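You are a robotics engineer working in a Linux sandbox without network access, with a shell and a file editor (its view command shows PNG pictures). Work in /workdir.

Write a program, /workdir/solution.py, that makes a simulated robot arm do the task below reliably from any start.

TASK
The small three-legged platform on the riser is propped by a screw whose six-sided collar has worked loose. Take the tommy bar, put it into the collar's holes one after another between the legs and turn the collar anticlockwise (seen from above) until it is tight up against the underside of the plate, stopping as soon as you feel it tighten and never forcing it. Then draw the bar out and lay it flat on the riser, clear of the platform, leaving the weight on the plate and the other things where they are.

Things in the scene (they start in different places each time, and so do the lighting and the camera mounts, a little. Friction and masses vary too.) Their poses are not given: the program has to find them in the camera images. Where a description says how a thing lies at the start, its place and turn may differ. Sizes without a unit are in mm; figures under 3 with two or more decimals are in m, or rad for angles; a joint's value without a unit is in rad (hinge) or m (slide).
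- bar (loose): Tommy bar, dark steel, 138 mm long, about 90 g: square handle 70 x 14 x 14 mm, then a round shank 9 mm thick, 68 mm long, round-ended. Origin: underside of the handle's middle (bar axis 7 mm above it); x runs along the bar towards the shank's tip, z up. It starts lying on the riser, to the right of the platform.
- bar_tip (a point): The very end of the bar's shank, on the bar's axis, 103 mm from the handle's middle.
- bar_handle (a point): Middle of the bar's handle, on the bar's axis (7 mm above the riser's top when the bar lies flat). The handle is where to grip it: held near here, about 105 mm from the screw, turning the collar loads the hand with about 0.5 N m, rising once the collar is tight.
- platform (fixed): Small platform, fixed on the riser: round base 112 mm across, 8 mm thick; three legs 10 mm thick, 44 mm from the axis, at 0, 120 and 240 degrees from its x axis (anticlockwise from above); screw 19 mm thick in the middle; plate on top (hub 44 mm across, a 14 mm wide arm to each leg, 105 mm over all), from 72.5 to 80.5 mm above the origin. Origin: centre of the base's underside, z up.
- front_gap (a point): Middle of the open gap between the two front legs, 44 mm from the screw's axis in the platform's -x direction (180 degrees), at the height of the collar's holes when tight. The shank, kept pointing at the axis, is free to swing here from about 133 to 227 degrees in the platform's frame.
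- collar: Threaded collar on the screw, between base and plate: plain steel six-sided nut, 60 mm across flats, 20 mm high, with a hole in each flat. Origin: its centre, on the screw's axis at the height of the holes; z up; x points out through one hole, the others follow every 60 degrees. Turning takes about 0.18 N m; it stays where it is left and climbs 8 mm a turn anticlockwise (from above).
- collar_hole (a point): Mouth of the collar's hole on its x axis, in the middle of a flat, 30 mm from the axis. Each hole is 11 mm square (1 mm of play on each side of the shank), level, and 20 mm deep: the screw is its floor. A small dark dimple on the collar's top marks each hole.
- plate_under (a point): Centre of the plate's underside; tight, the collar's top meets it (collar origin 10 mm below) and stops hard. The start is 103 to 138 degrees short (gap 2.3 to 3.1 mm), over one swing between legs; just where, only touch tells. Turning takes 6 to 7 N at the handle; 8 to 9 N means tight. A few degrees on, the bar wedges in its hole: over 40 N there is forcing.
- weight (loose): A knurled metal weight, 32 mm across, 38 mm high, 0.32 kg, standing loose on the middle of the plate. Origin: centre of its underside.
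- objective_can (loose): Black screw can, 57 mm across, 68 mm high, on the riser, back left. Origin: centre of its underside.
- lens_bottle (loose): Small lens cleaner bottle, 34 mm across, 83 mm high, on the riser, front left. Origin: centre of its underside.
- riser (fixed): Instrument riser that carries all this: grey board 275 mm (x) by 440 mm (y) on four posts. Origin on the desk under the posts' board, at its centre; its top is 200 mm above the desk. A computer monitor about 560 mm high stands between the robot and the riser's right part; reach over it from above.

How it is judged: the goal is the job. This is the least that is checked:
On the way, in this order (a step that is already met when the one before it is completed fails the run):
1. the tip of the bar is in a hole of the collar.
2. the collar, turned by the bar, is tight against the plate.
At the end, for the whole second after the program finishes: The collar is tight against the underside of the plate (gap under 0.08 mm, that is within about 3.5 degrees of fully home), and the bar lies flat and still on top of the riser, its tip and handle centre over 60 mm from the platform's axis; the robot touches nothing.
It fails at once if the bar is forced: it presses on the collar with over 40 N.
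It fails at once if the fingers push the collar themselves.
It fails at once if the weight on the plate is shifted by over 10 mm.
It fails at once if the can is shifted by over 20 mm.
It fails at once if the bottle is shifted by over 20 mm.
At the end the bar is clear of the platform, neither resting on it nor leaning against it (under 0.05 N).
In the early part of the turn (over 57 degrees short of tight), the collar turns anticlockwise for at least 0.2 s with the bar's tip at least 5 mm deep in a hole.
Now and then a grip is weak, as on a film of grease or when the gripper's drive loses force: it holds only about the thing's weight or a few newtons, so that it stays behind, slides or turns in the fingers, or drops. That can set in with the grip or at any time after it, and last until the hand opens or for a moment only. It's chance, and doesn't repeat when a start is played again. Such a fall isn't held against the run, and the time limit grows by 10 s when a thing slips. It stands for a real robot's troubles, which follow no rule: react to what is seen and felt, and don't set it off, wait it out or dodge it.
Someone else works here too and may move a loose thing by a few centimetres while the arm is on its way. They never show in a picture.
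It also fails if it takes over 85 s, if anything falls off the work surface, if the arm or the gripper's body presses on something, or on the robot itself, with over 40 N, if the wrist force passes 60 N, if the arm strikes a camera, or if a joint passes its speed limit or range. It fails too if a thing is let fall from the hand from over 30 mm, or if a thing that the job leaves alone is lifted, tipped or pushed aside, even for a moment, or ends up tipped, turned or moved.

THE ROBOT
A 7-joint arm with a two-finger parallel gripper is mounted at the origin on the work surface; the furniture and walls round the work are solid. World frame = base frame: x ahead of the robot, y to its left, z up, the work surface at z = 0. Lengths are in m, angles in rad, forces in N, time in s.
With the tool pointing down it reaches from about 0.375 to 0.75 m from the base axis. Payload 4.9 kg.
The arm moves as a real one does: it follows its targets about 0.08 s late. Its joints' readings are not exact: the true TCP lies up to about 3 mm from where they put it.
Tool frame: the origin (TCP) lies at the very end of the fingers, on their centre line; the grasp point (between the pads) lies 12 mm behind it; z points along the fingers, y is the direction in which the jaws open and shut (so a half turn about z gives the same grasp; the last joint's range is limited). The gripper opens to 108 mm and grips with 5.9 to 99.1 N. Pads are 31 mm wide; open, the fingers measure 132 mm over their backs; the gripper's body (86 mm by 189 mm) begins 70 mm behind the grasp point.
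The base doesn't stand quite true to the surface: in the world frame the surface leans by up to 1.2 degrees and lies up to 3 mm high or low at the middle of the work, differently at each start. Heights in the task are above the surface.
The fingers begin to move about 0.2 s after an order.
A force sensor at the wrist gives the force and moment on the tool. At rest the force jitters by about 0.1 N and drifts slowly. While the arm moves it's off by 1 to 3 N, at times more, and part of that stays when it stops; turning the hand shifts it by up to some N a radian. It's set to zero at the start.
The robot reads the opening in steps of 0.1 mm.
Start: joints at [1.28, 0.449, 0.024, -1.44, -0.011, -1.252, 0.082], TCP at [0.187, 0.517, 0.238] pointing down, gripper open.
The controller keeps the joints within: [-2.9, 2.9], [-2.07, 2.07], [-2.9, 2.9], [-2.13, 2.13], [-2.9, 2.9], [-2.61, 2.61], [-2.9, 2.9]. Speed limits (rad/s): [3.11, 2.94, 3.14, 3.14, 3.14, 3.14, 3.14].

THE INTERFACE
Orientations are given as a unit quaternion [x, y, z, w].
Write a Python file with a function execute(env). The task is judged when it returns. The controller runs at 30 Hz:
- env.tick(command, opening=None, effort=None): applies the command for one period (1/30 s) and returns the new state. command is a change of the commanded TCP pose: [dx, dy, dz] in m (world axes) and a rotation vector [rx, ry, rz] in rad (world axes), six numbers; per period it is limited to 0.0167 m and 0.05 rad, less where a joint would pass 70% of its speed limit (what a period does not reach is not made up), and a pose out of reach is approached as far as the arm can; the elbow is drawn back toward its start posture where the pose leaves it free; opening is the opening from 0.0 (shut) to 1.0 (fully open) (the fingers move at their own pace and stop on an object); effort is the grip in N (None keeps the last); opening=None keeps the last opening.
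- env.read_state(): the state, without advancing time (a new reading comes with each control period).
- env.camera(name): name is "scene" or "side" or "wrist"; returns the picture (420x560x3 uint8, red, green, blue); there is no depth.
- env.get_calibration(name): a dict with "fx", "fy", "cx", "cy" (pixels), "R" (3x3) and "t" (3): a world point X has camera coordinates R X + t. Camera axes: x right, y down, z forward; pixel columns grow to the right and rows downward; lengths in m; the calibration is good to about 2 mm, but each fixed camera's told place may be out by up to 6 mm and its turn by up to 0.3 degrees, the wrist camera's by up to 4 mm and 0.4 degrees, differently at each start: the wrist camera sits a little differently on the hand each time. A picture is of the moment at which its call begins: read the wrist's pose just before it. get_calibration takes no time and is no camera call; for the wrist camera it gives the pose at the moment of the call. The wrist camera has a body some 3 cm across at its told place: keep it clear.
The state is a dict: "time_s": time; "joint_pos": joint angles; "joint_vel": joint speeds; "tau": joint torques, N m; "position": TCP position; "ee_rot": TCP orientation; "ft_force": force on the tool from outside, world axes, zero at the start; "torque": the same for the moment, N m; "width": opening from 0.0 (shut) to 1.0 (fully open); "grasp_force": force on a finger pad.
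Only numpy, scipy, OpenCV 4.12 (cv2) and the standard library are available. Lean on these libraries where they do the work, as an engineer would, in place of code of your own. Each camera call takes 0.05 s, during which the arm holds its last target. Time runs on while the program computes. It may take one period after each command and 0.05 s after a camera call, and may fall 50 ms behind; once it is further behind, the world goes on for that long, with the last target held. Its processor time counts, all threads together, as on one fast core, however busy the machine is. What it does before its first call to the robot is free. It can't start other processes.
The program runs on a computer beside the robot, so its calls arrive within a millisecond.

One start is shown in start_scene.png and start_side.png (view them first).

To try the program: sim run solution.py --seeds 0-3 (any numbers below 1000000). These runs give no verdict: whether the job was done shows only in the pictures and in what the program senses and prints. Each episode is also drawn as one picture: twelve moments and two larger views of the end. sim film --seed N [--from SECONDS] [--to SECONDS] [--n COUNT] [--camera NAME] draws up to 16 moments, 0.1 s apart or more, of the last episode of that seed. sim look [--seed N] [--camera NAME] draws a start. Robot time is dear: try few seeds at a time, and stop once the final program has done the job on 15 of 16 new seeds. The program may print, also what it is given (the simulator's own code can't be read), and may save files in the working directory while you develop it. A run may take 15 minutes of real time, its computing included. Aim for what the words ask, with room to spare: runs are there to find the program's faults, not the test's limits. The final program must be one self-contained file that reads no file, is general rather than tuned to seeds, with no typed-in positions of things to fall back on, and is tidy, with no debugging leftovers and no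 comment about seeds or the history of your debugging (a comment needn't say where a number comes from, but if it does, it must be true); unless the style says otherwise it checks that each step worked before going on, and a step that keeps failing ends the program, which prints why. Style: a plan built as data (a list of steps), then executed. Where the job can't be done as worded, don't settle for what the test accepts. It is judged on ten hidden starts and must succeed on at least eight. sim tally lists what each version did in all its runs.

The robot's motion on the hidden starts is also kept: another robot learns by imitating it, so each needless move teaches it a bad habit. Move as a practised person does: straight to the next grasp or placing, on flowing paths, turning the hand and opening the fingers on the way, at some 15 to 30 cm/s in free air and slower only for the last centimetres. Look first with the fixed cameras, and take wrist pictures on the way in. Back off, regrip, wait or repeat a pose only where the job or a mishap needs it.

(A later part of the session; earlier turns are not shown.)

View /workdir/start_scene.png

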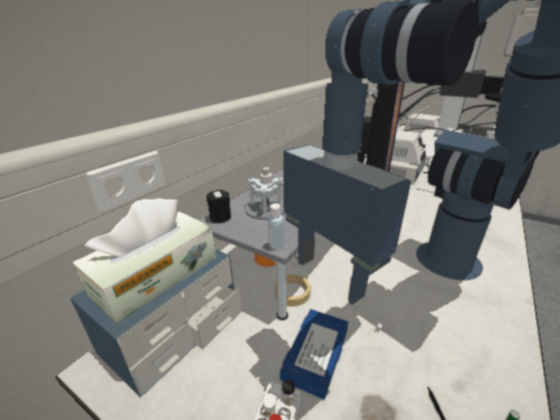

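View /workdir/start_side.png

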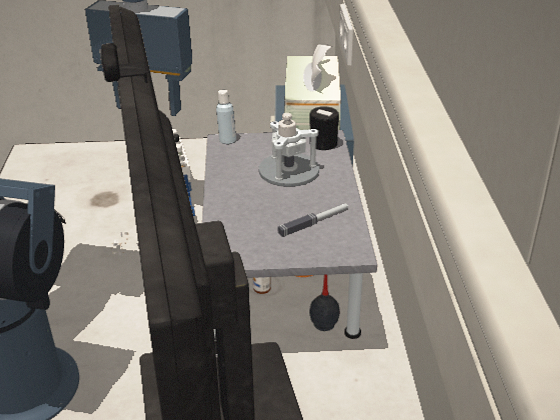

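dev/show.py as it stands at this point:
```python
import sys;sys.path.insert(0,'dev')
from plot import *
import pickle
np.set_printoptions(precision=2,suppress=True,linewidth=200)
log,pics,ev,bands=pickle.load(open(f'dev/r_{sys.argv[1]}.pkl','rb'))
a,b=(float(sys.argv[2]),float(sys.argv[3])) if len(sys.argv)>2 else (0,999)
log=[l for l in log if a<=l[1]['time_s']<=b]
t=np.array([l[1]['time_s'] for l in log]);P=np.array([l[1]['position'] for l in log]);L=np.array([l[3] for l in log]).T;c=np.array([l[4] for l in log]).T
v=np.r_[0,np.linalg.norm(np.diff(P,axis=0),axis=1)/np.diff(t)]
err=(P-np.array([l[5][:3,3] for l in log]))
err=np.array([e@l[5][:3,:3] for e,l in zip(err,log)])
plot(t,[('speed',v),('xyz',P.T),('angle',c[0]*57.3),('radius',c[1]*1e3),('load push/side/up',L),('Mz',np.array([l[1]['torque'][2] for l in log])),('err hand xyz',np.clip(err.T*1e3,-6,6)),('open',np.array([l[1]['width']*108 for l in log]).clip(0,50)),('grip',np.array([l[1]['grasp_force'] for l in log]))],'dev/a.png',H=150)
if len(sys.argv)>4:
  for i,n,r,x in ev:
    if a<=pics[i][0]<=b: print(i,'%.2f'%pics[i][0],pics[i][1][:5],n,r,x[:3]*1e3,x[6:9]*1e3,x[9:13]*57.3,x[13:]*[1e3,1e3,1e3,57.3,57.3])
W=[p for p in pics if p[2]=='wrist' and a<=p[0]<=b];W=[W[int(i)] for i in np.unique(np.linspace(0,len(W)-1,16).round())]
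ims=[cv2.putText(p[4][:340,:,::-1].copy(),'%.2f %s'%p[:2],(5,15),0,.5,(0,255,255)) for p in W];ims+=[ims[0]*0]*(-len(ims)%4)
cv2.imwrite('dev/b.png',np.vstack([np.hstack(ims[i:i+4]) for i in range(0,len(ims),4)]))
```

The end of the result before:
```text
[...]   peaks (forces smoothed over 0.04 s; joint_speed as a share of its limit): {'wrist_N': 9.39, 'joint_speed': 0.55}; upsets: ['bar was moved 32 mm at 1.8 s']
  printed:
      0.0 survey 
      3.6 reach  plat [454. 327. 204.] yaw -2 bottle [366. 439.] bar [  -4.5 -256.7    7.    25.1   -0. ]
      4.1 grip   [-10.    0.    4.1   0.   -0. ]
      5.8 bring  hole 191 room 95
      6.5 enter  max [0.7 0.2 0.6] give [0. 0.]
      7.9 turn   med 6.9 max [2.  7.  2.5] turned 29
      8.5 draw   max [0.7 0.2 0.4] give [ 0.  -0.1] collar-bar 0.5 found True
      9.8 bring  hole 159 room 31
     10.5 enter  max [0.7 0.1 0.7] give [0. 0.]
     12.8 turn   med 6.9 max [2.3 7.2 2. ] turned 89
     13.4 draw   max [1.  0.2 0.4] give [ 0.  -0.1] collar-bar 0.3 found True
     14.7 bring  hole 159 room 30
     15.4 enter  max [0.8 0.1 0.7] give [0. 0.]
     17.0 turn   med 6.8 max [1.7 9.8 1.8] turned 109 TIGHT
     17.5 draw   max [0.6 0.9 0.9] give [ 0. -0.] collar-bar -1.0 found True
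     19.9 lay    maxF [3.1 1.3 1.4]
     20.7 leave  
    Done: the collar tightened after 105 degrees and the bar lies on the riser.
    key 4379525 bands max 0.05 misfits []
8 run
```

```bash
cd /workdir; python3 dev/show.py 4308590 7.8 25 v | grep 'bar '; cp dev/a.png dev/a6.png; cp dev/b.png dev/b6.png; python3 dev/show.py 4437815 11.3 16.5 v| grep 'bar '; sim film --seed 8 --from 11.8 --to 15 --n 16 --camera side
```

View /workdir/dev/a6.png

View /workdir/dev/b6.png

View /workdir/dev/a.png

View /workdir/dev/b.png

```text
17 9.81 find  bar True [-0.03 -1.21  1.73] [489.36 312.01 205.35] [ 0.16  0.74  0.19 39.66] [-102.39  -80.53    8.19   40.53    2.92]
18 10.20 reach bar True [-0.05 -1.21  1.7 ] [489.36 312.01 205.41] [ 0.14  0.76  0.2  39.67] [-102.07  -80.8    10.04   41.08    3.11]
19 10.58 reach bar False [-0.05 -1.1   1.71] [489.58 312.22 205.4 ] [ 0.16  0.75  0.2  39.67] [-102.07  -80.81   10.09   41.07    3.11]
19 10.58 reach bar True [-0.05 -1.09  1.7 ] [489.61 312.2  205.41] [ 0.16  0.73  0.19 39.66] [-104.6   -82.67    8.41   40.77    2.89]
20 10.95 reach bar True [-0.05 -1.07  1.69] [489.64 312.25 205.37] [ 0.16  0.72  0.2  39.64] [-104.72  -82.56    8.23   40.8     3.  ]
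21 11.60 grip  bar True [-0.05 -1.07  1.69] [489.64 312.26 205.36] [ 0.17  0.72  0.2  39.65] [-10.2   -0.     3.66  -0.01   0.1 ]
28 17.72 find  bar True [ 0.01 -1.12  1.73] [489.3  311.87 205.32] [ 0.2   0.81  0.18 99.77] [-100.33  -91.      8.37   52.88    2.52]
29 18.48 find  bar True [ 0.03 -1.19  1.79] [489.39 311.9  205.18] [ 0.21  0.85  0.18 99.78] [-100.26  -91.01    8.94   52.84    2.6 ]
30 18.86 reach bar True [ 0.01 -1.17  1.78] [489.36 311.97 204.97] [ 0.23  0.87  0.18 99.77] [-100.35  -91.04    8.93   52.86    2.56]
31 19.24 reach bar True [-0.03 -1.05  1.71] [489.45 312.21 204.76] [ 0.24  0.88  0.18 99.71] [-100.28  -91.07    9.08   53.23    2.63]
32 19.99 grip  bar True [-0.03 -1.06  1.71] [489.44 312.22 204.75] [ 0.24  0.88  0.19 99.72] [-9.9  -0.11  4.2  -0.05 -0.04]
38 24.26 find  bar True [ 0.01 -1.02  1.68] [489.65 312.54 205.57] [ 0.3   1.02  0.17 99.71] [ -70.94 -207.53    7.     36.44    0.  ]
23 13.49 find  bar True [ 3.4  -1.53 -0.43] [485.93 321.76 202.97] [ 0.08  0.42  9.52 57.17] [-114.19    0.01   48.13   -0.72    8.15]
24 15.51 find  bar True [ 3.39 -1.53 -0.43] [485.97 321.75 202.96] [ 0.06  0.41  9.52 57.2 ] [-135.85    9.35    8.22   -2.27    2.64]
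25 16.23 find  bar False [ 3.41 -1.56 -0.4 ] [486.   321.63 202.95] [ 0.07  0.41  9.53 57.17] [-135.85    9.35    8.22   -2.27    2.64]
25 16.23 find  bar True [ 3.38 -1.57 -0.41] [486.02 321.66 202.94] [ 0.08  0.4   9.54 57.18] [-133.78    8.34    8.33   -4.64    2.74]
picture: /workdir/pics/part_0_8.png
```

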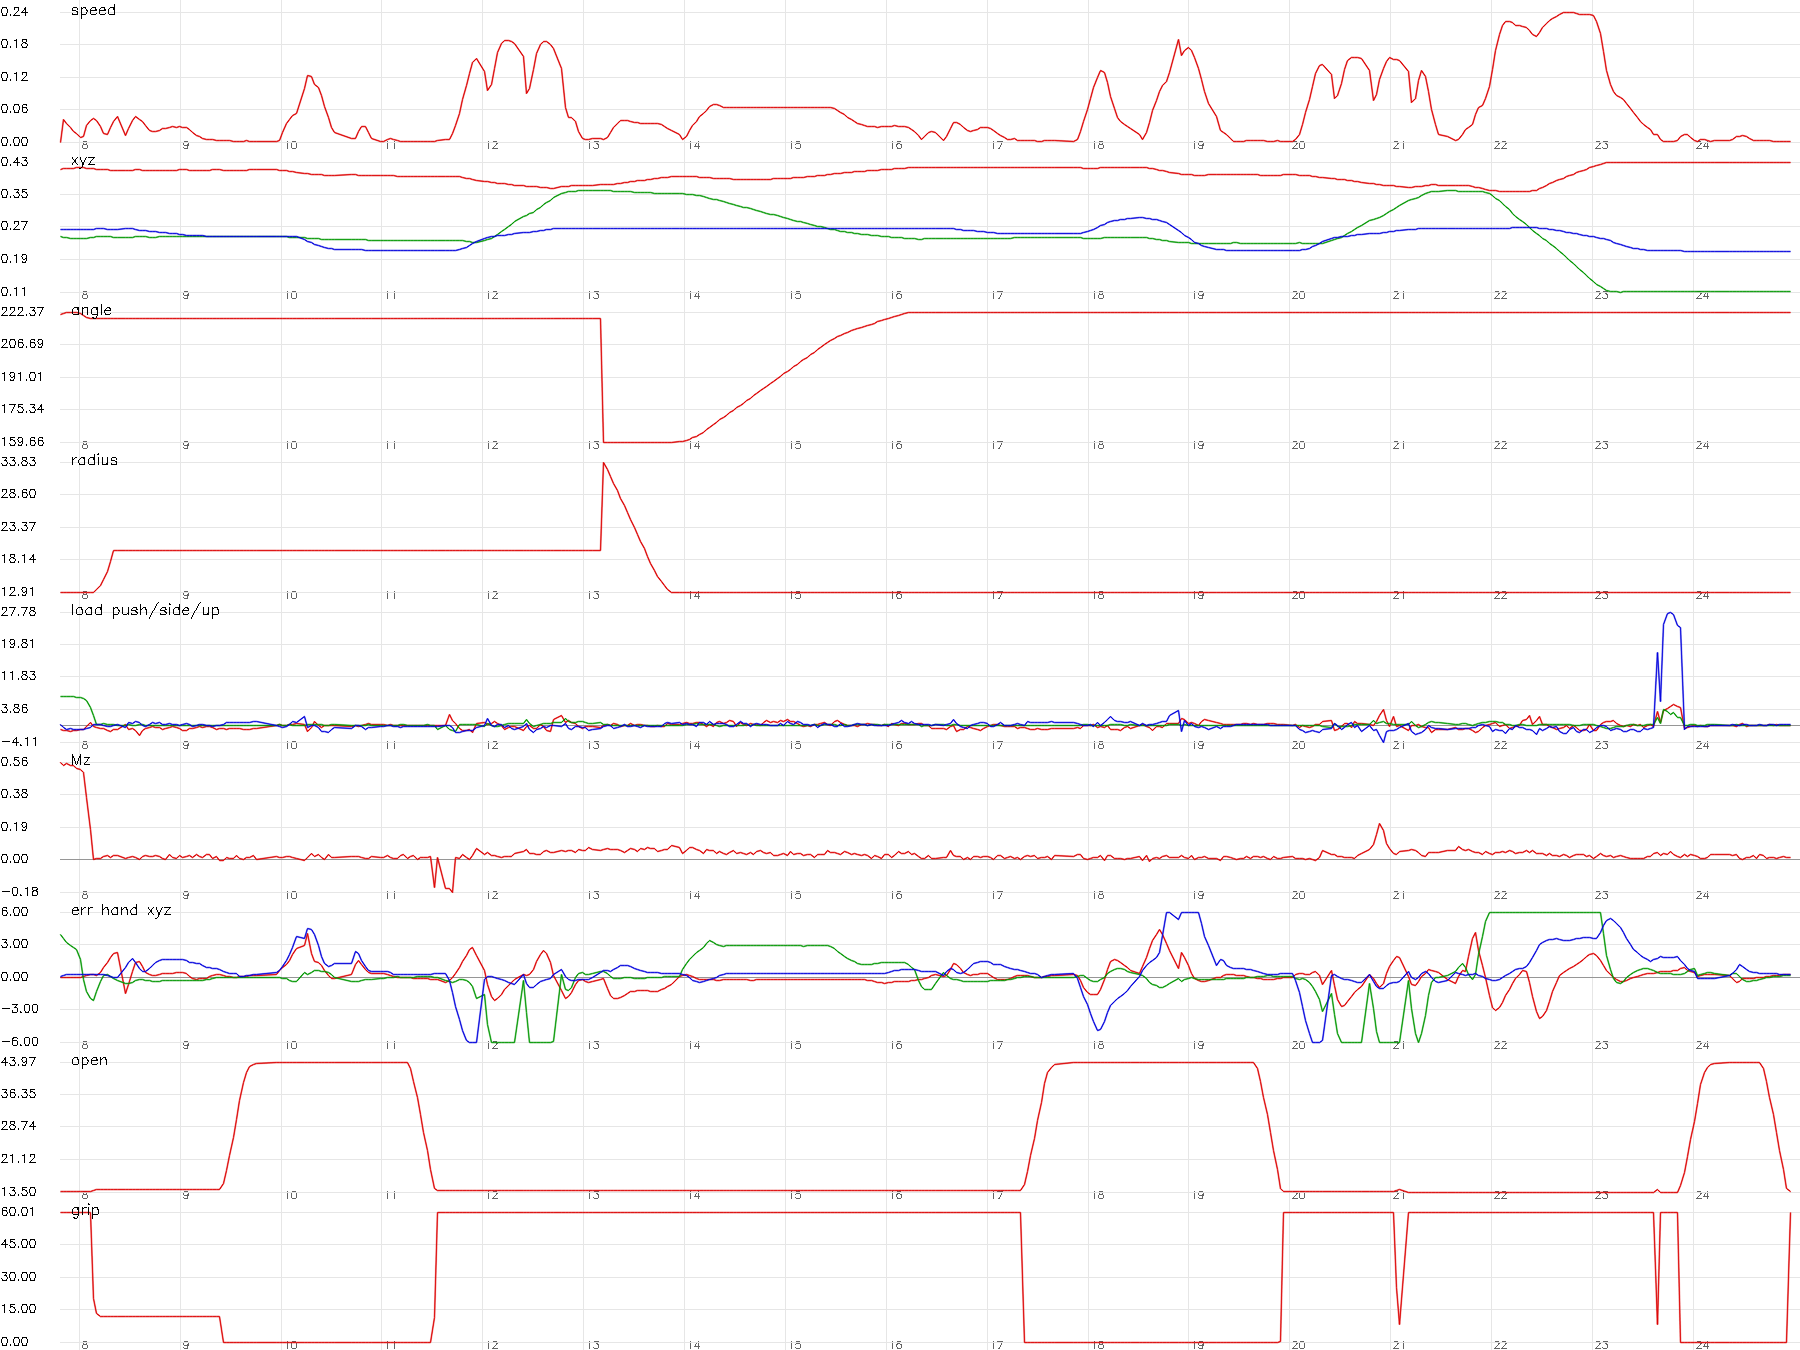

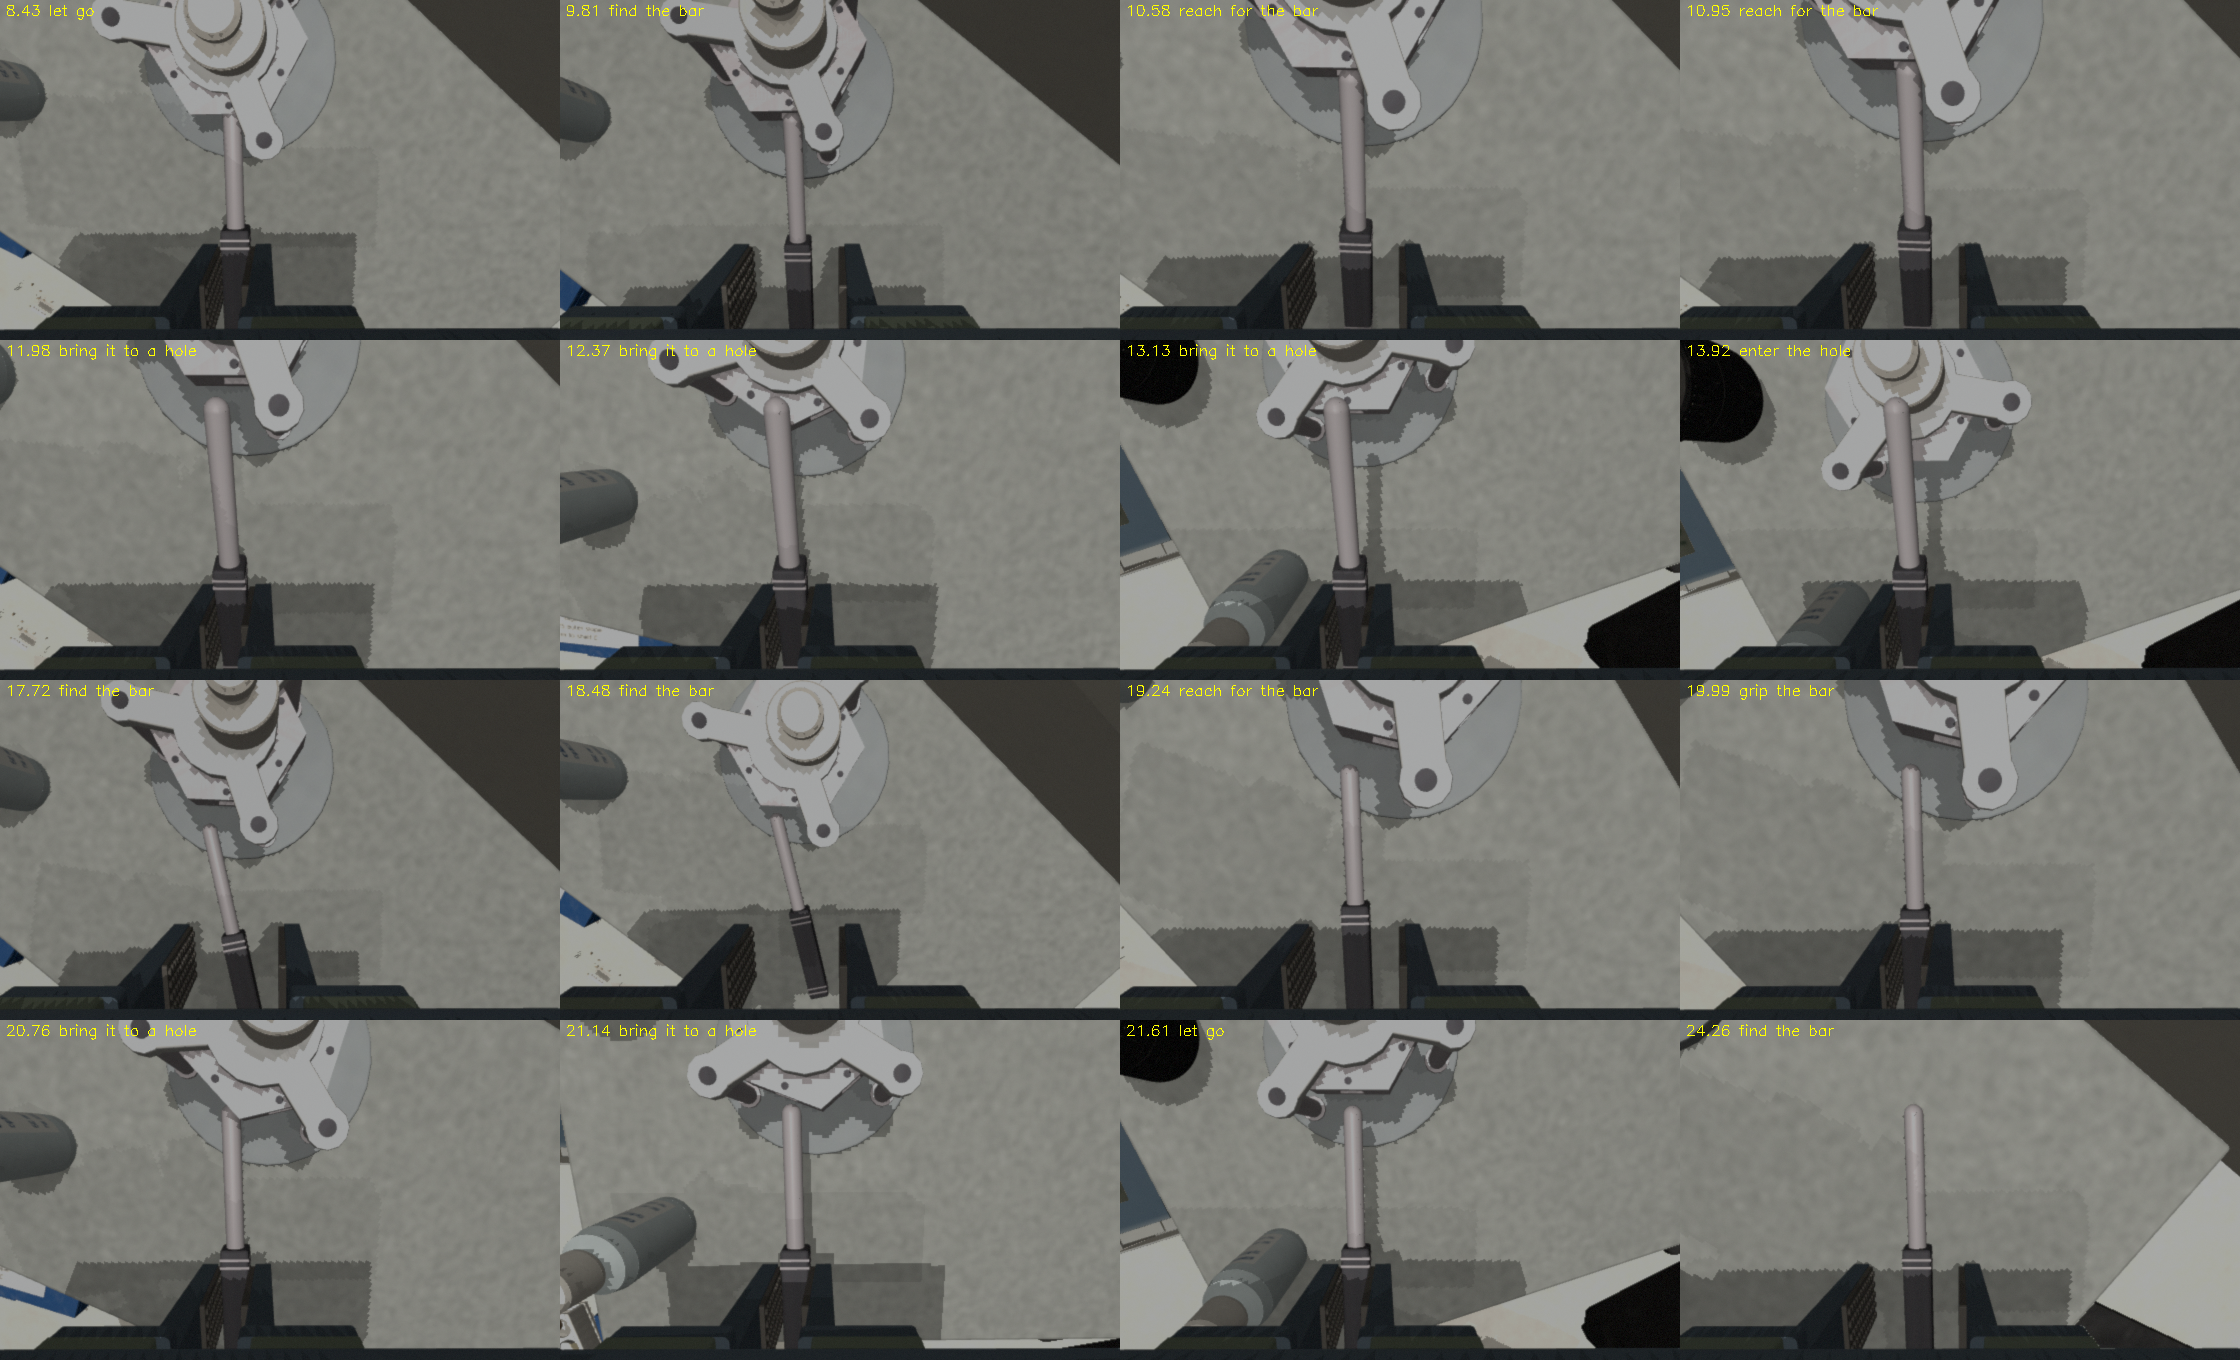

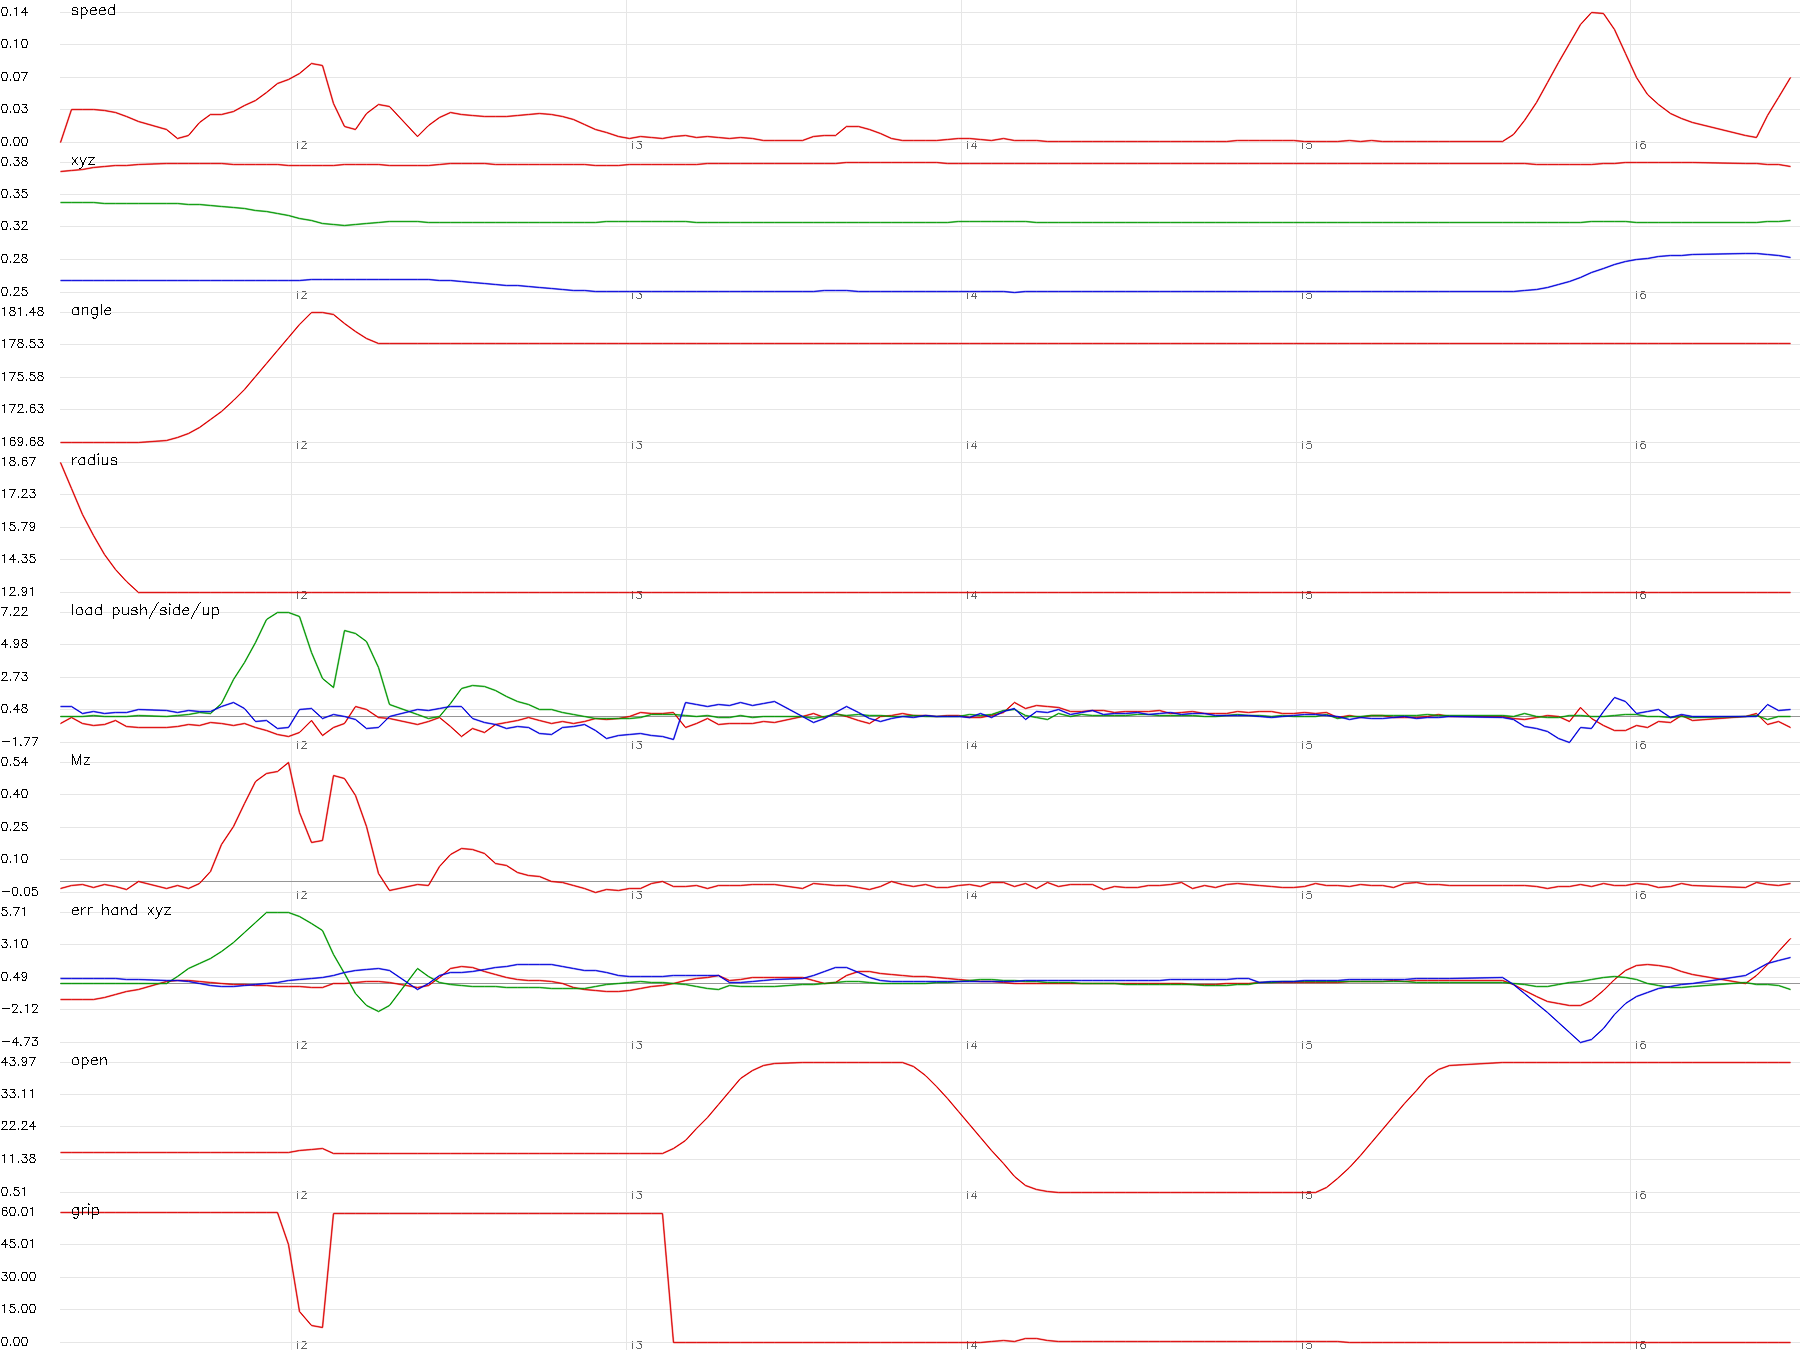

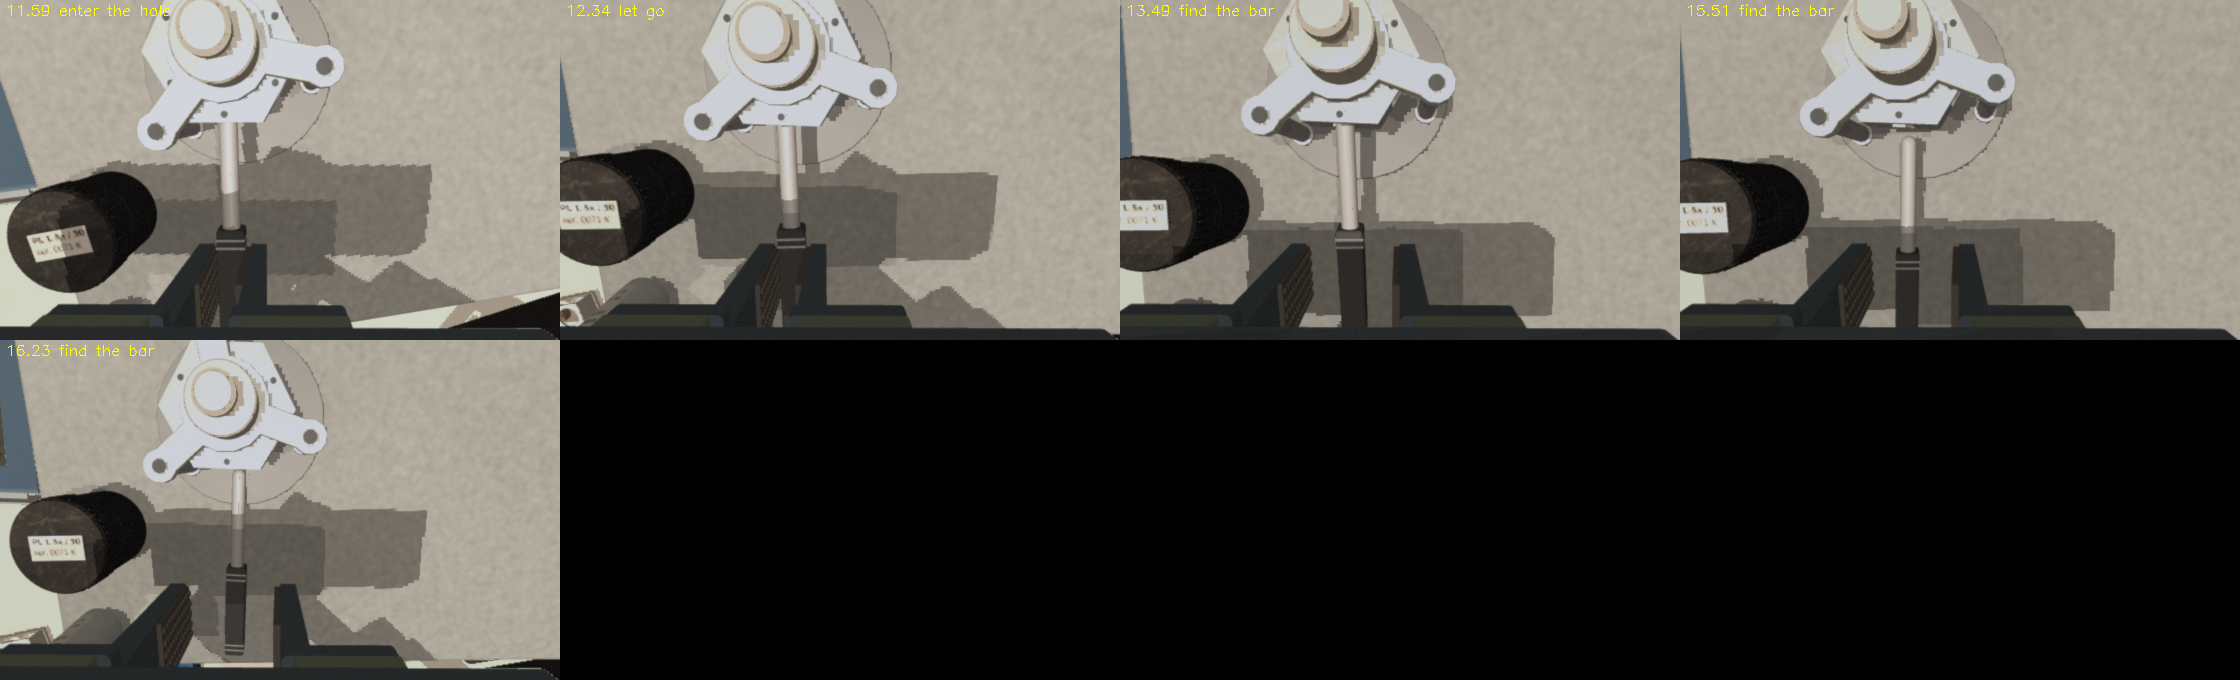

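View /workdir/pics/part_0_8.png

```bash
cd /workdir; sim film --seed 6 --from 8.3 --to 11.6 --n 12 --camera side; sim film --seed 8 --from 13.0 --to 14.5 --n 16 --camera wrist;  python3 dev/show.py 4305810 0 9 v
```

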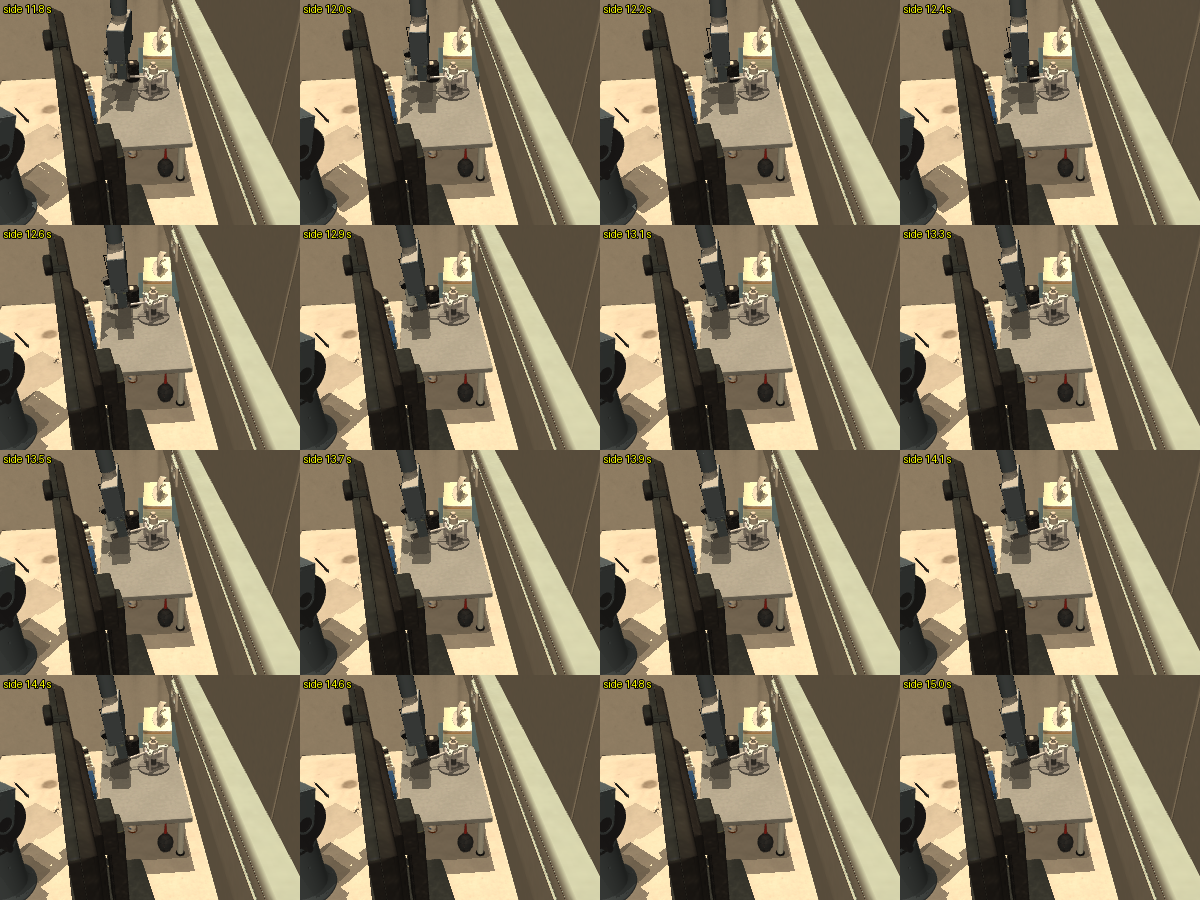

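```text
picture: /workdir/pics/part_1_6.png
picture: /workdir/pics/part_2_8.png
1 0.16 surve fingers True [-0.2  -3.31 -2.87] [436.5 272.  200. ] [0. 0. 0. 0.] [ -34. -168.    7.   30.    0.]
4 1.21 reach fingers True [-0.17 -3.22 -3.15] [436.5 272.  200. ] [0. 0. 0. 0.] [ -34. -168.    7.   30.    0.]
5 1.59 reach fingers True [-0.06 -3.16 -3.28] [436.5 272.  200. ] [0. 0. 0. 0.] [ -34. -168.    7.   30.    0.]
5 1.59 reach plate False [-0.06 -3.16 -3.28] [440.  271.5 200. ] [ 0.    0.   -8.46  0.  ] [ -37.5 -167.5    7.    30.     0. ]
5 1.59 reach bar True [-0.04 -3.12 -3.3 ] [440.65 270.12 200.22] [-0.1   0.09 -8.46  0.  ] [ -25.29 -161.66    7.     30.46   -0.  ]
6 1.96 reach fingers True [ 0.06 -3.12 -3.36] [440.58 270.21 200.2 ] [-0.1   0.09 -8.46  0.  ] [ -25.29 -161.66    7.     30.45   -0.  ]
6 1.96 reach plate True [ 0.09 -3.09 -3.38] [439.14 272.23 199.26] [-0.27 -0.04 -8.02  0.  ] [ -23.8  -163.52    7.01   30.4    -0.  ]
6 1.96 reach collar False [ 0.09 -3.09 -3.38] [439.14 272.23 199.26] [-0.27 -0.04 -8.02 12.75] [ -23.8  -163.52    7.01   30.4    -0.  ]
6 1.96 reach bar True [ 0.12 -3.07 -3.39] [439.11 271.94 199.27] [-0.5  -0.02 -8.04  0.  ] [ -23.59 -164.1     7.01   31.28   -0.  ]
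7 2.34 reach fingers True [ 0.16 -3.08 -3.39] [439.1  271.96 199.27] [-0.49 -0.01 -8.04  0.  ] [ -23.6  -164.09    7.01   31.28   -0.  ]
7 2.34 reach plate False [ 0.16 -3.08 -3.39] [439.1  271.96 199.27] [-0.49 -0.01 -8.04  0.  ] [ -23.6  -164.09    7.01   31.28   -0.  ]
7 2.34 reach plate True [ 0.18 -3.08 -3.38] [437.79 271.56 199.19] [-0.55 -0.03 -8.09  0.  ] [ -23.63 -163.97    7.     31.28   -0.  ]
7 2.34 reach collar False [ 0.18 -3.08 -3.38] [437.79 271.56 199.19] [-0.55 -0.03 -8.09  9.75] [ -23.63 -163.97    7.     31.28   -0.  ]
7 2.34 reach bar True [ 0.45 -3.01 -3.38] [437.88 272.13 198.72] [-0.39 -0.01 -8.12  0.  ] [ -23.34 -163.83    7.01   32.34    0.  ]
8 2.73 reach plate True [ 0.54 -3.16 -3.23] [437.38 271.85 198.3 ] [-0.37  0.15 -8.17  0.  ] [ -23.29 -163.92    7.01   32.29    0.  ]
8 2.73 reach collar True [ 0.52 -3.16 -3.24] [437.31 271.88 198.33] [-0.35  0.2  -8.15  6.44] [ -23.21 -163.97    7.01   32.29    0.  ]
8 2.73 reach bar True [ 0.72 -3.08 -3.28] [437.38 272.23 198.27] [-0.26  0.15 -8.19  6.27] [ -24.1  -162.45    7.01   33.04    0.  ]
9 3.11 reach plate None [ 0.72 -3.08 -3.28] [437.38 272.23 198.27] [-0.26  0.15 -8.19  6.27] [ -24.1  -162.45    7.01   33.04    0.  ]
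9 3.11 reach bar True [ 0.75 -3.07 -3.28] [437.41 272.28 198.32] [-0.27  0.11 -8.19  6.26] [ -24.52 -161.81    7.01   33.98    0.  ]
10 3.92 grip  bar True [ 0.75 -3.12 -3.25] [437.25 272.34 198.26] [-0.25  0.16 -8.17  6.29] [-10.38  -0.2    3.83  -0.12  -0.1 ]
11 4.31 bring plate None [ 0.75 -3.12 -3.25] [437.25 272.34 198.26] [-0.25  0.16 -8.17  6.29] [-10.38  -0.2    3.83  -0.12  -0.1 ]
12 4.69 bring plate False [ 0.75 -3.12 -3.25] [437.25 272.34 198.26] [-0.25  0.16 -8.17  6.29] [-10.38  -0.2    3.83  -0.12  -0.1 ]
12 4.69 bring plate False [ 0.75 -3.12 -3.25] [437.25 272.34 198.26] [-0.25  0.16 -8.17  6.29] [-10.38  -0.2    3.83  -0.12  -0.1 ]
13 5.08 bring plate False [ 0.75 -3.12 -3.25] [437.25 272.34 198.26] [-0.25  0.16 -8.17  6.29] [-10.38  -0.2    3.83  -0.12  -0.1 ]
13 5.08 bring plate False [ 0.75 -3.12 -3.25] [437.25 272.34 198.26] [-0.25  0.16 -8.17  6.29] [-10.38  -0.2    3.83  -0.12  -0.1 ]
14 6.03 enter plate True [ 0.87 -3.06 -3.27] [437.08 275.06 199.76] [ 0.    0.5  -7.98  6.4 ] [-10.42  -0.19   3.84  -0.11  -0.24]
14 6.03 enter collar True [ 0.91 -3.11 -3.23] [437.44 274.88 199.98] [-0.11  0.32 -7.97  6.83] [-10.33  -0.2    4.02  -0.12  -0.16]
15 7.78 draw  plate True [ 0.91 -3.09 -3.24] [436.52 274.43 199.91] [-0.1   0.34 -7.95 32.78] [-10.34  -0.2    4.    -0.12  -0.17]
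15 7.78 draw  collar True [ 0.92 -3.11 -3.23] [436.6  274.49 200.  ] [-0.11  0.31 -7.93 30.76] [-10.33  -0.21   4.02  -0.12  -0.15]
16 8.29 bring plate False [ 0.92 -3.11 -3.23] [436.6  274.49 200.  ] [-0.11  0.31 -7.93 30.76] [-10.33  -0.21   4.02  -0.12  -0.15]
16 8.29 bring plate False [ 0.92 -3.11 -3.23] [436.6  274.49 200.  ] [-0.11  0.31 -7.93 30.76] [-10.33  -0.21   4.02  -0.12  -0.15]
17 8.68 bring plate True [ 0.92 -3.08 -3.24] [437.62 275.4  200.11] [-0.09  0.31 -7.94 30.76] [-10.33  -0.21   4.01  -0.12  -0.14]
17 8.68 bring collar True [ 0.89 -3.09 -3.24] [437.8  275.37 200.16] [-0.13  0.23 -7.94 30.64] [-10.29  -0.22   4.09  -0.13  -0.1 ]
```

View /workdir/pics/part_1_6.png

View /workdir/pics/part_2_8.png

View /workdir/dev/b.png

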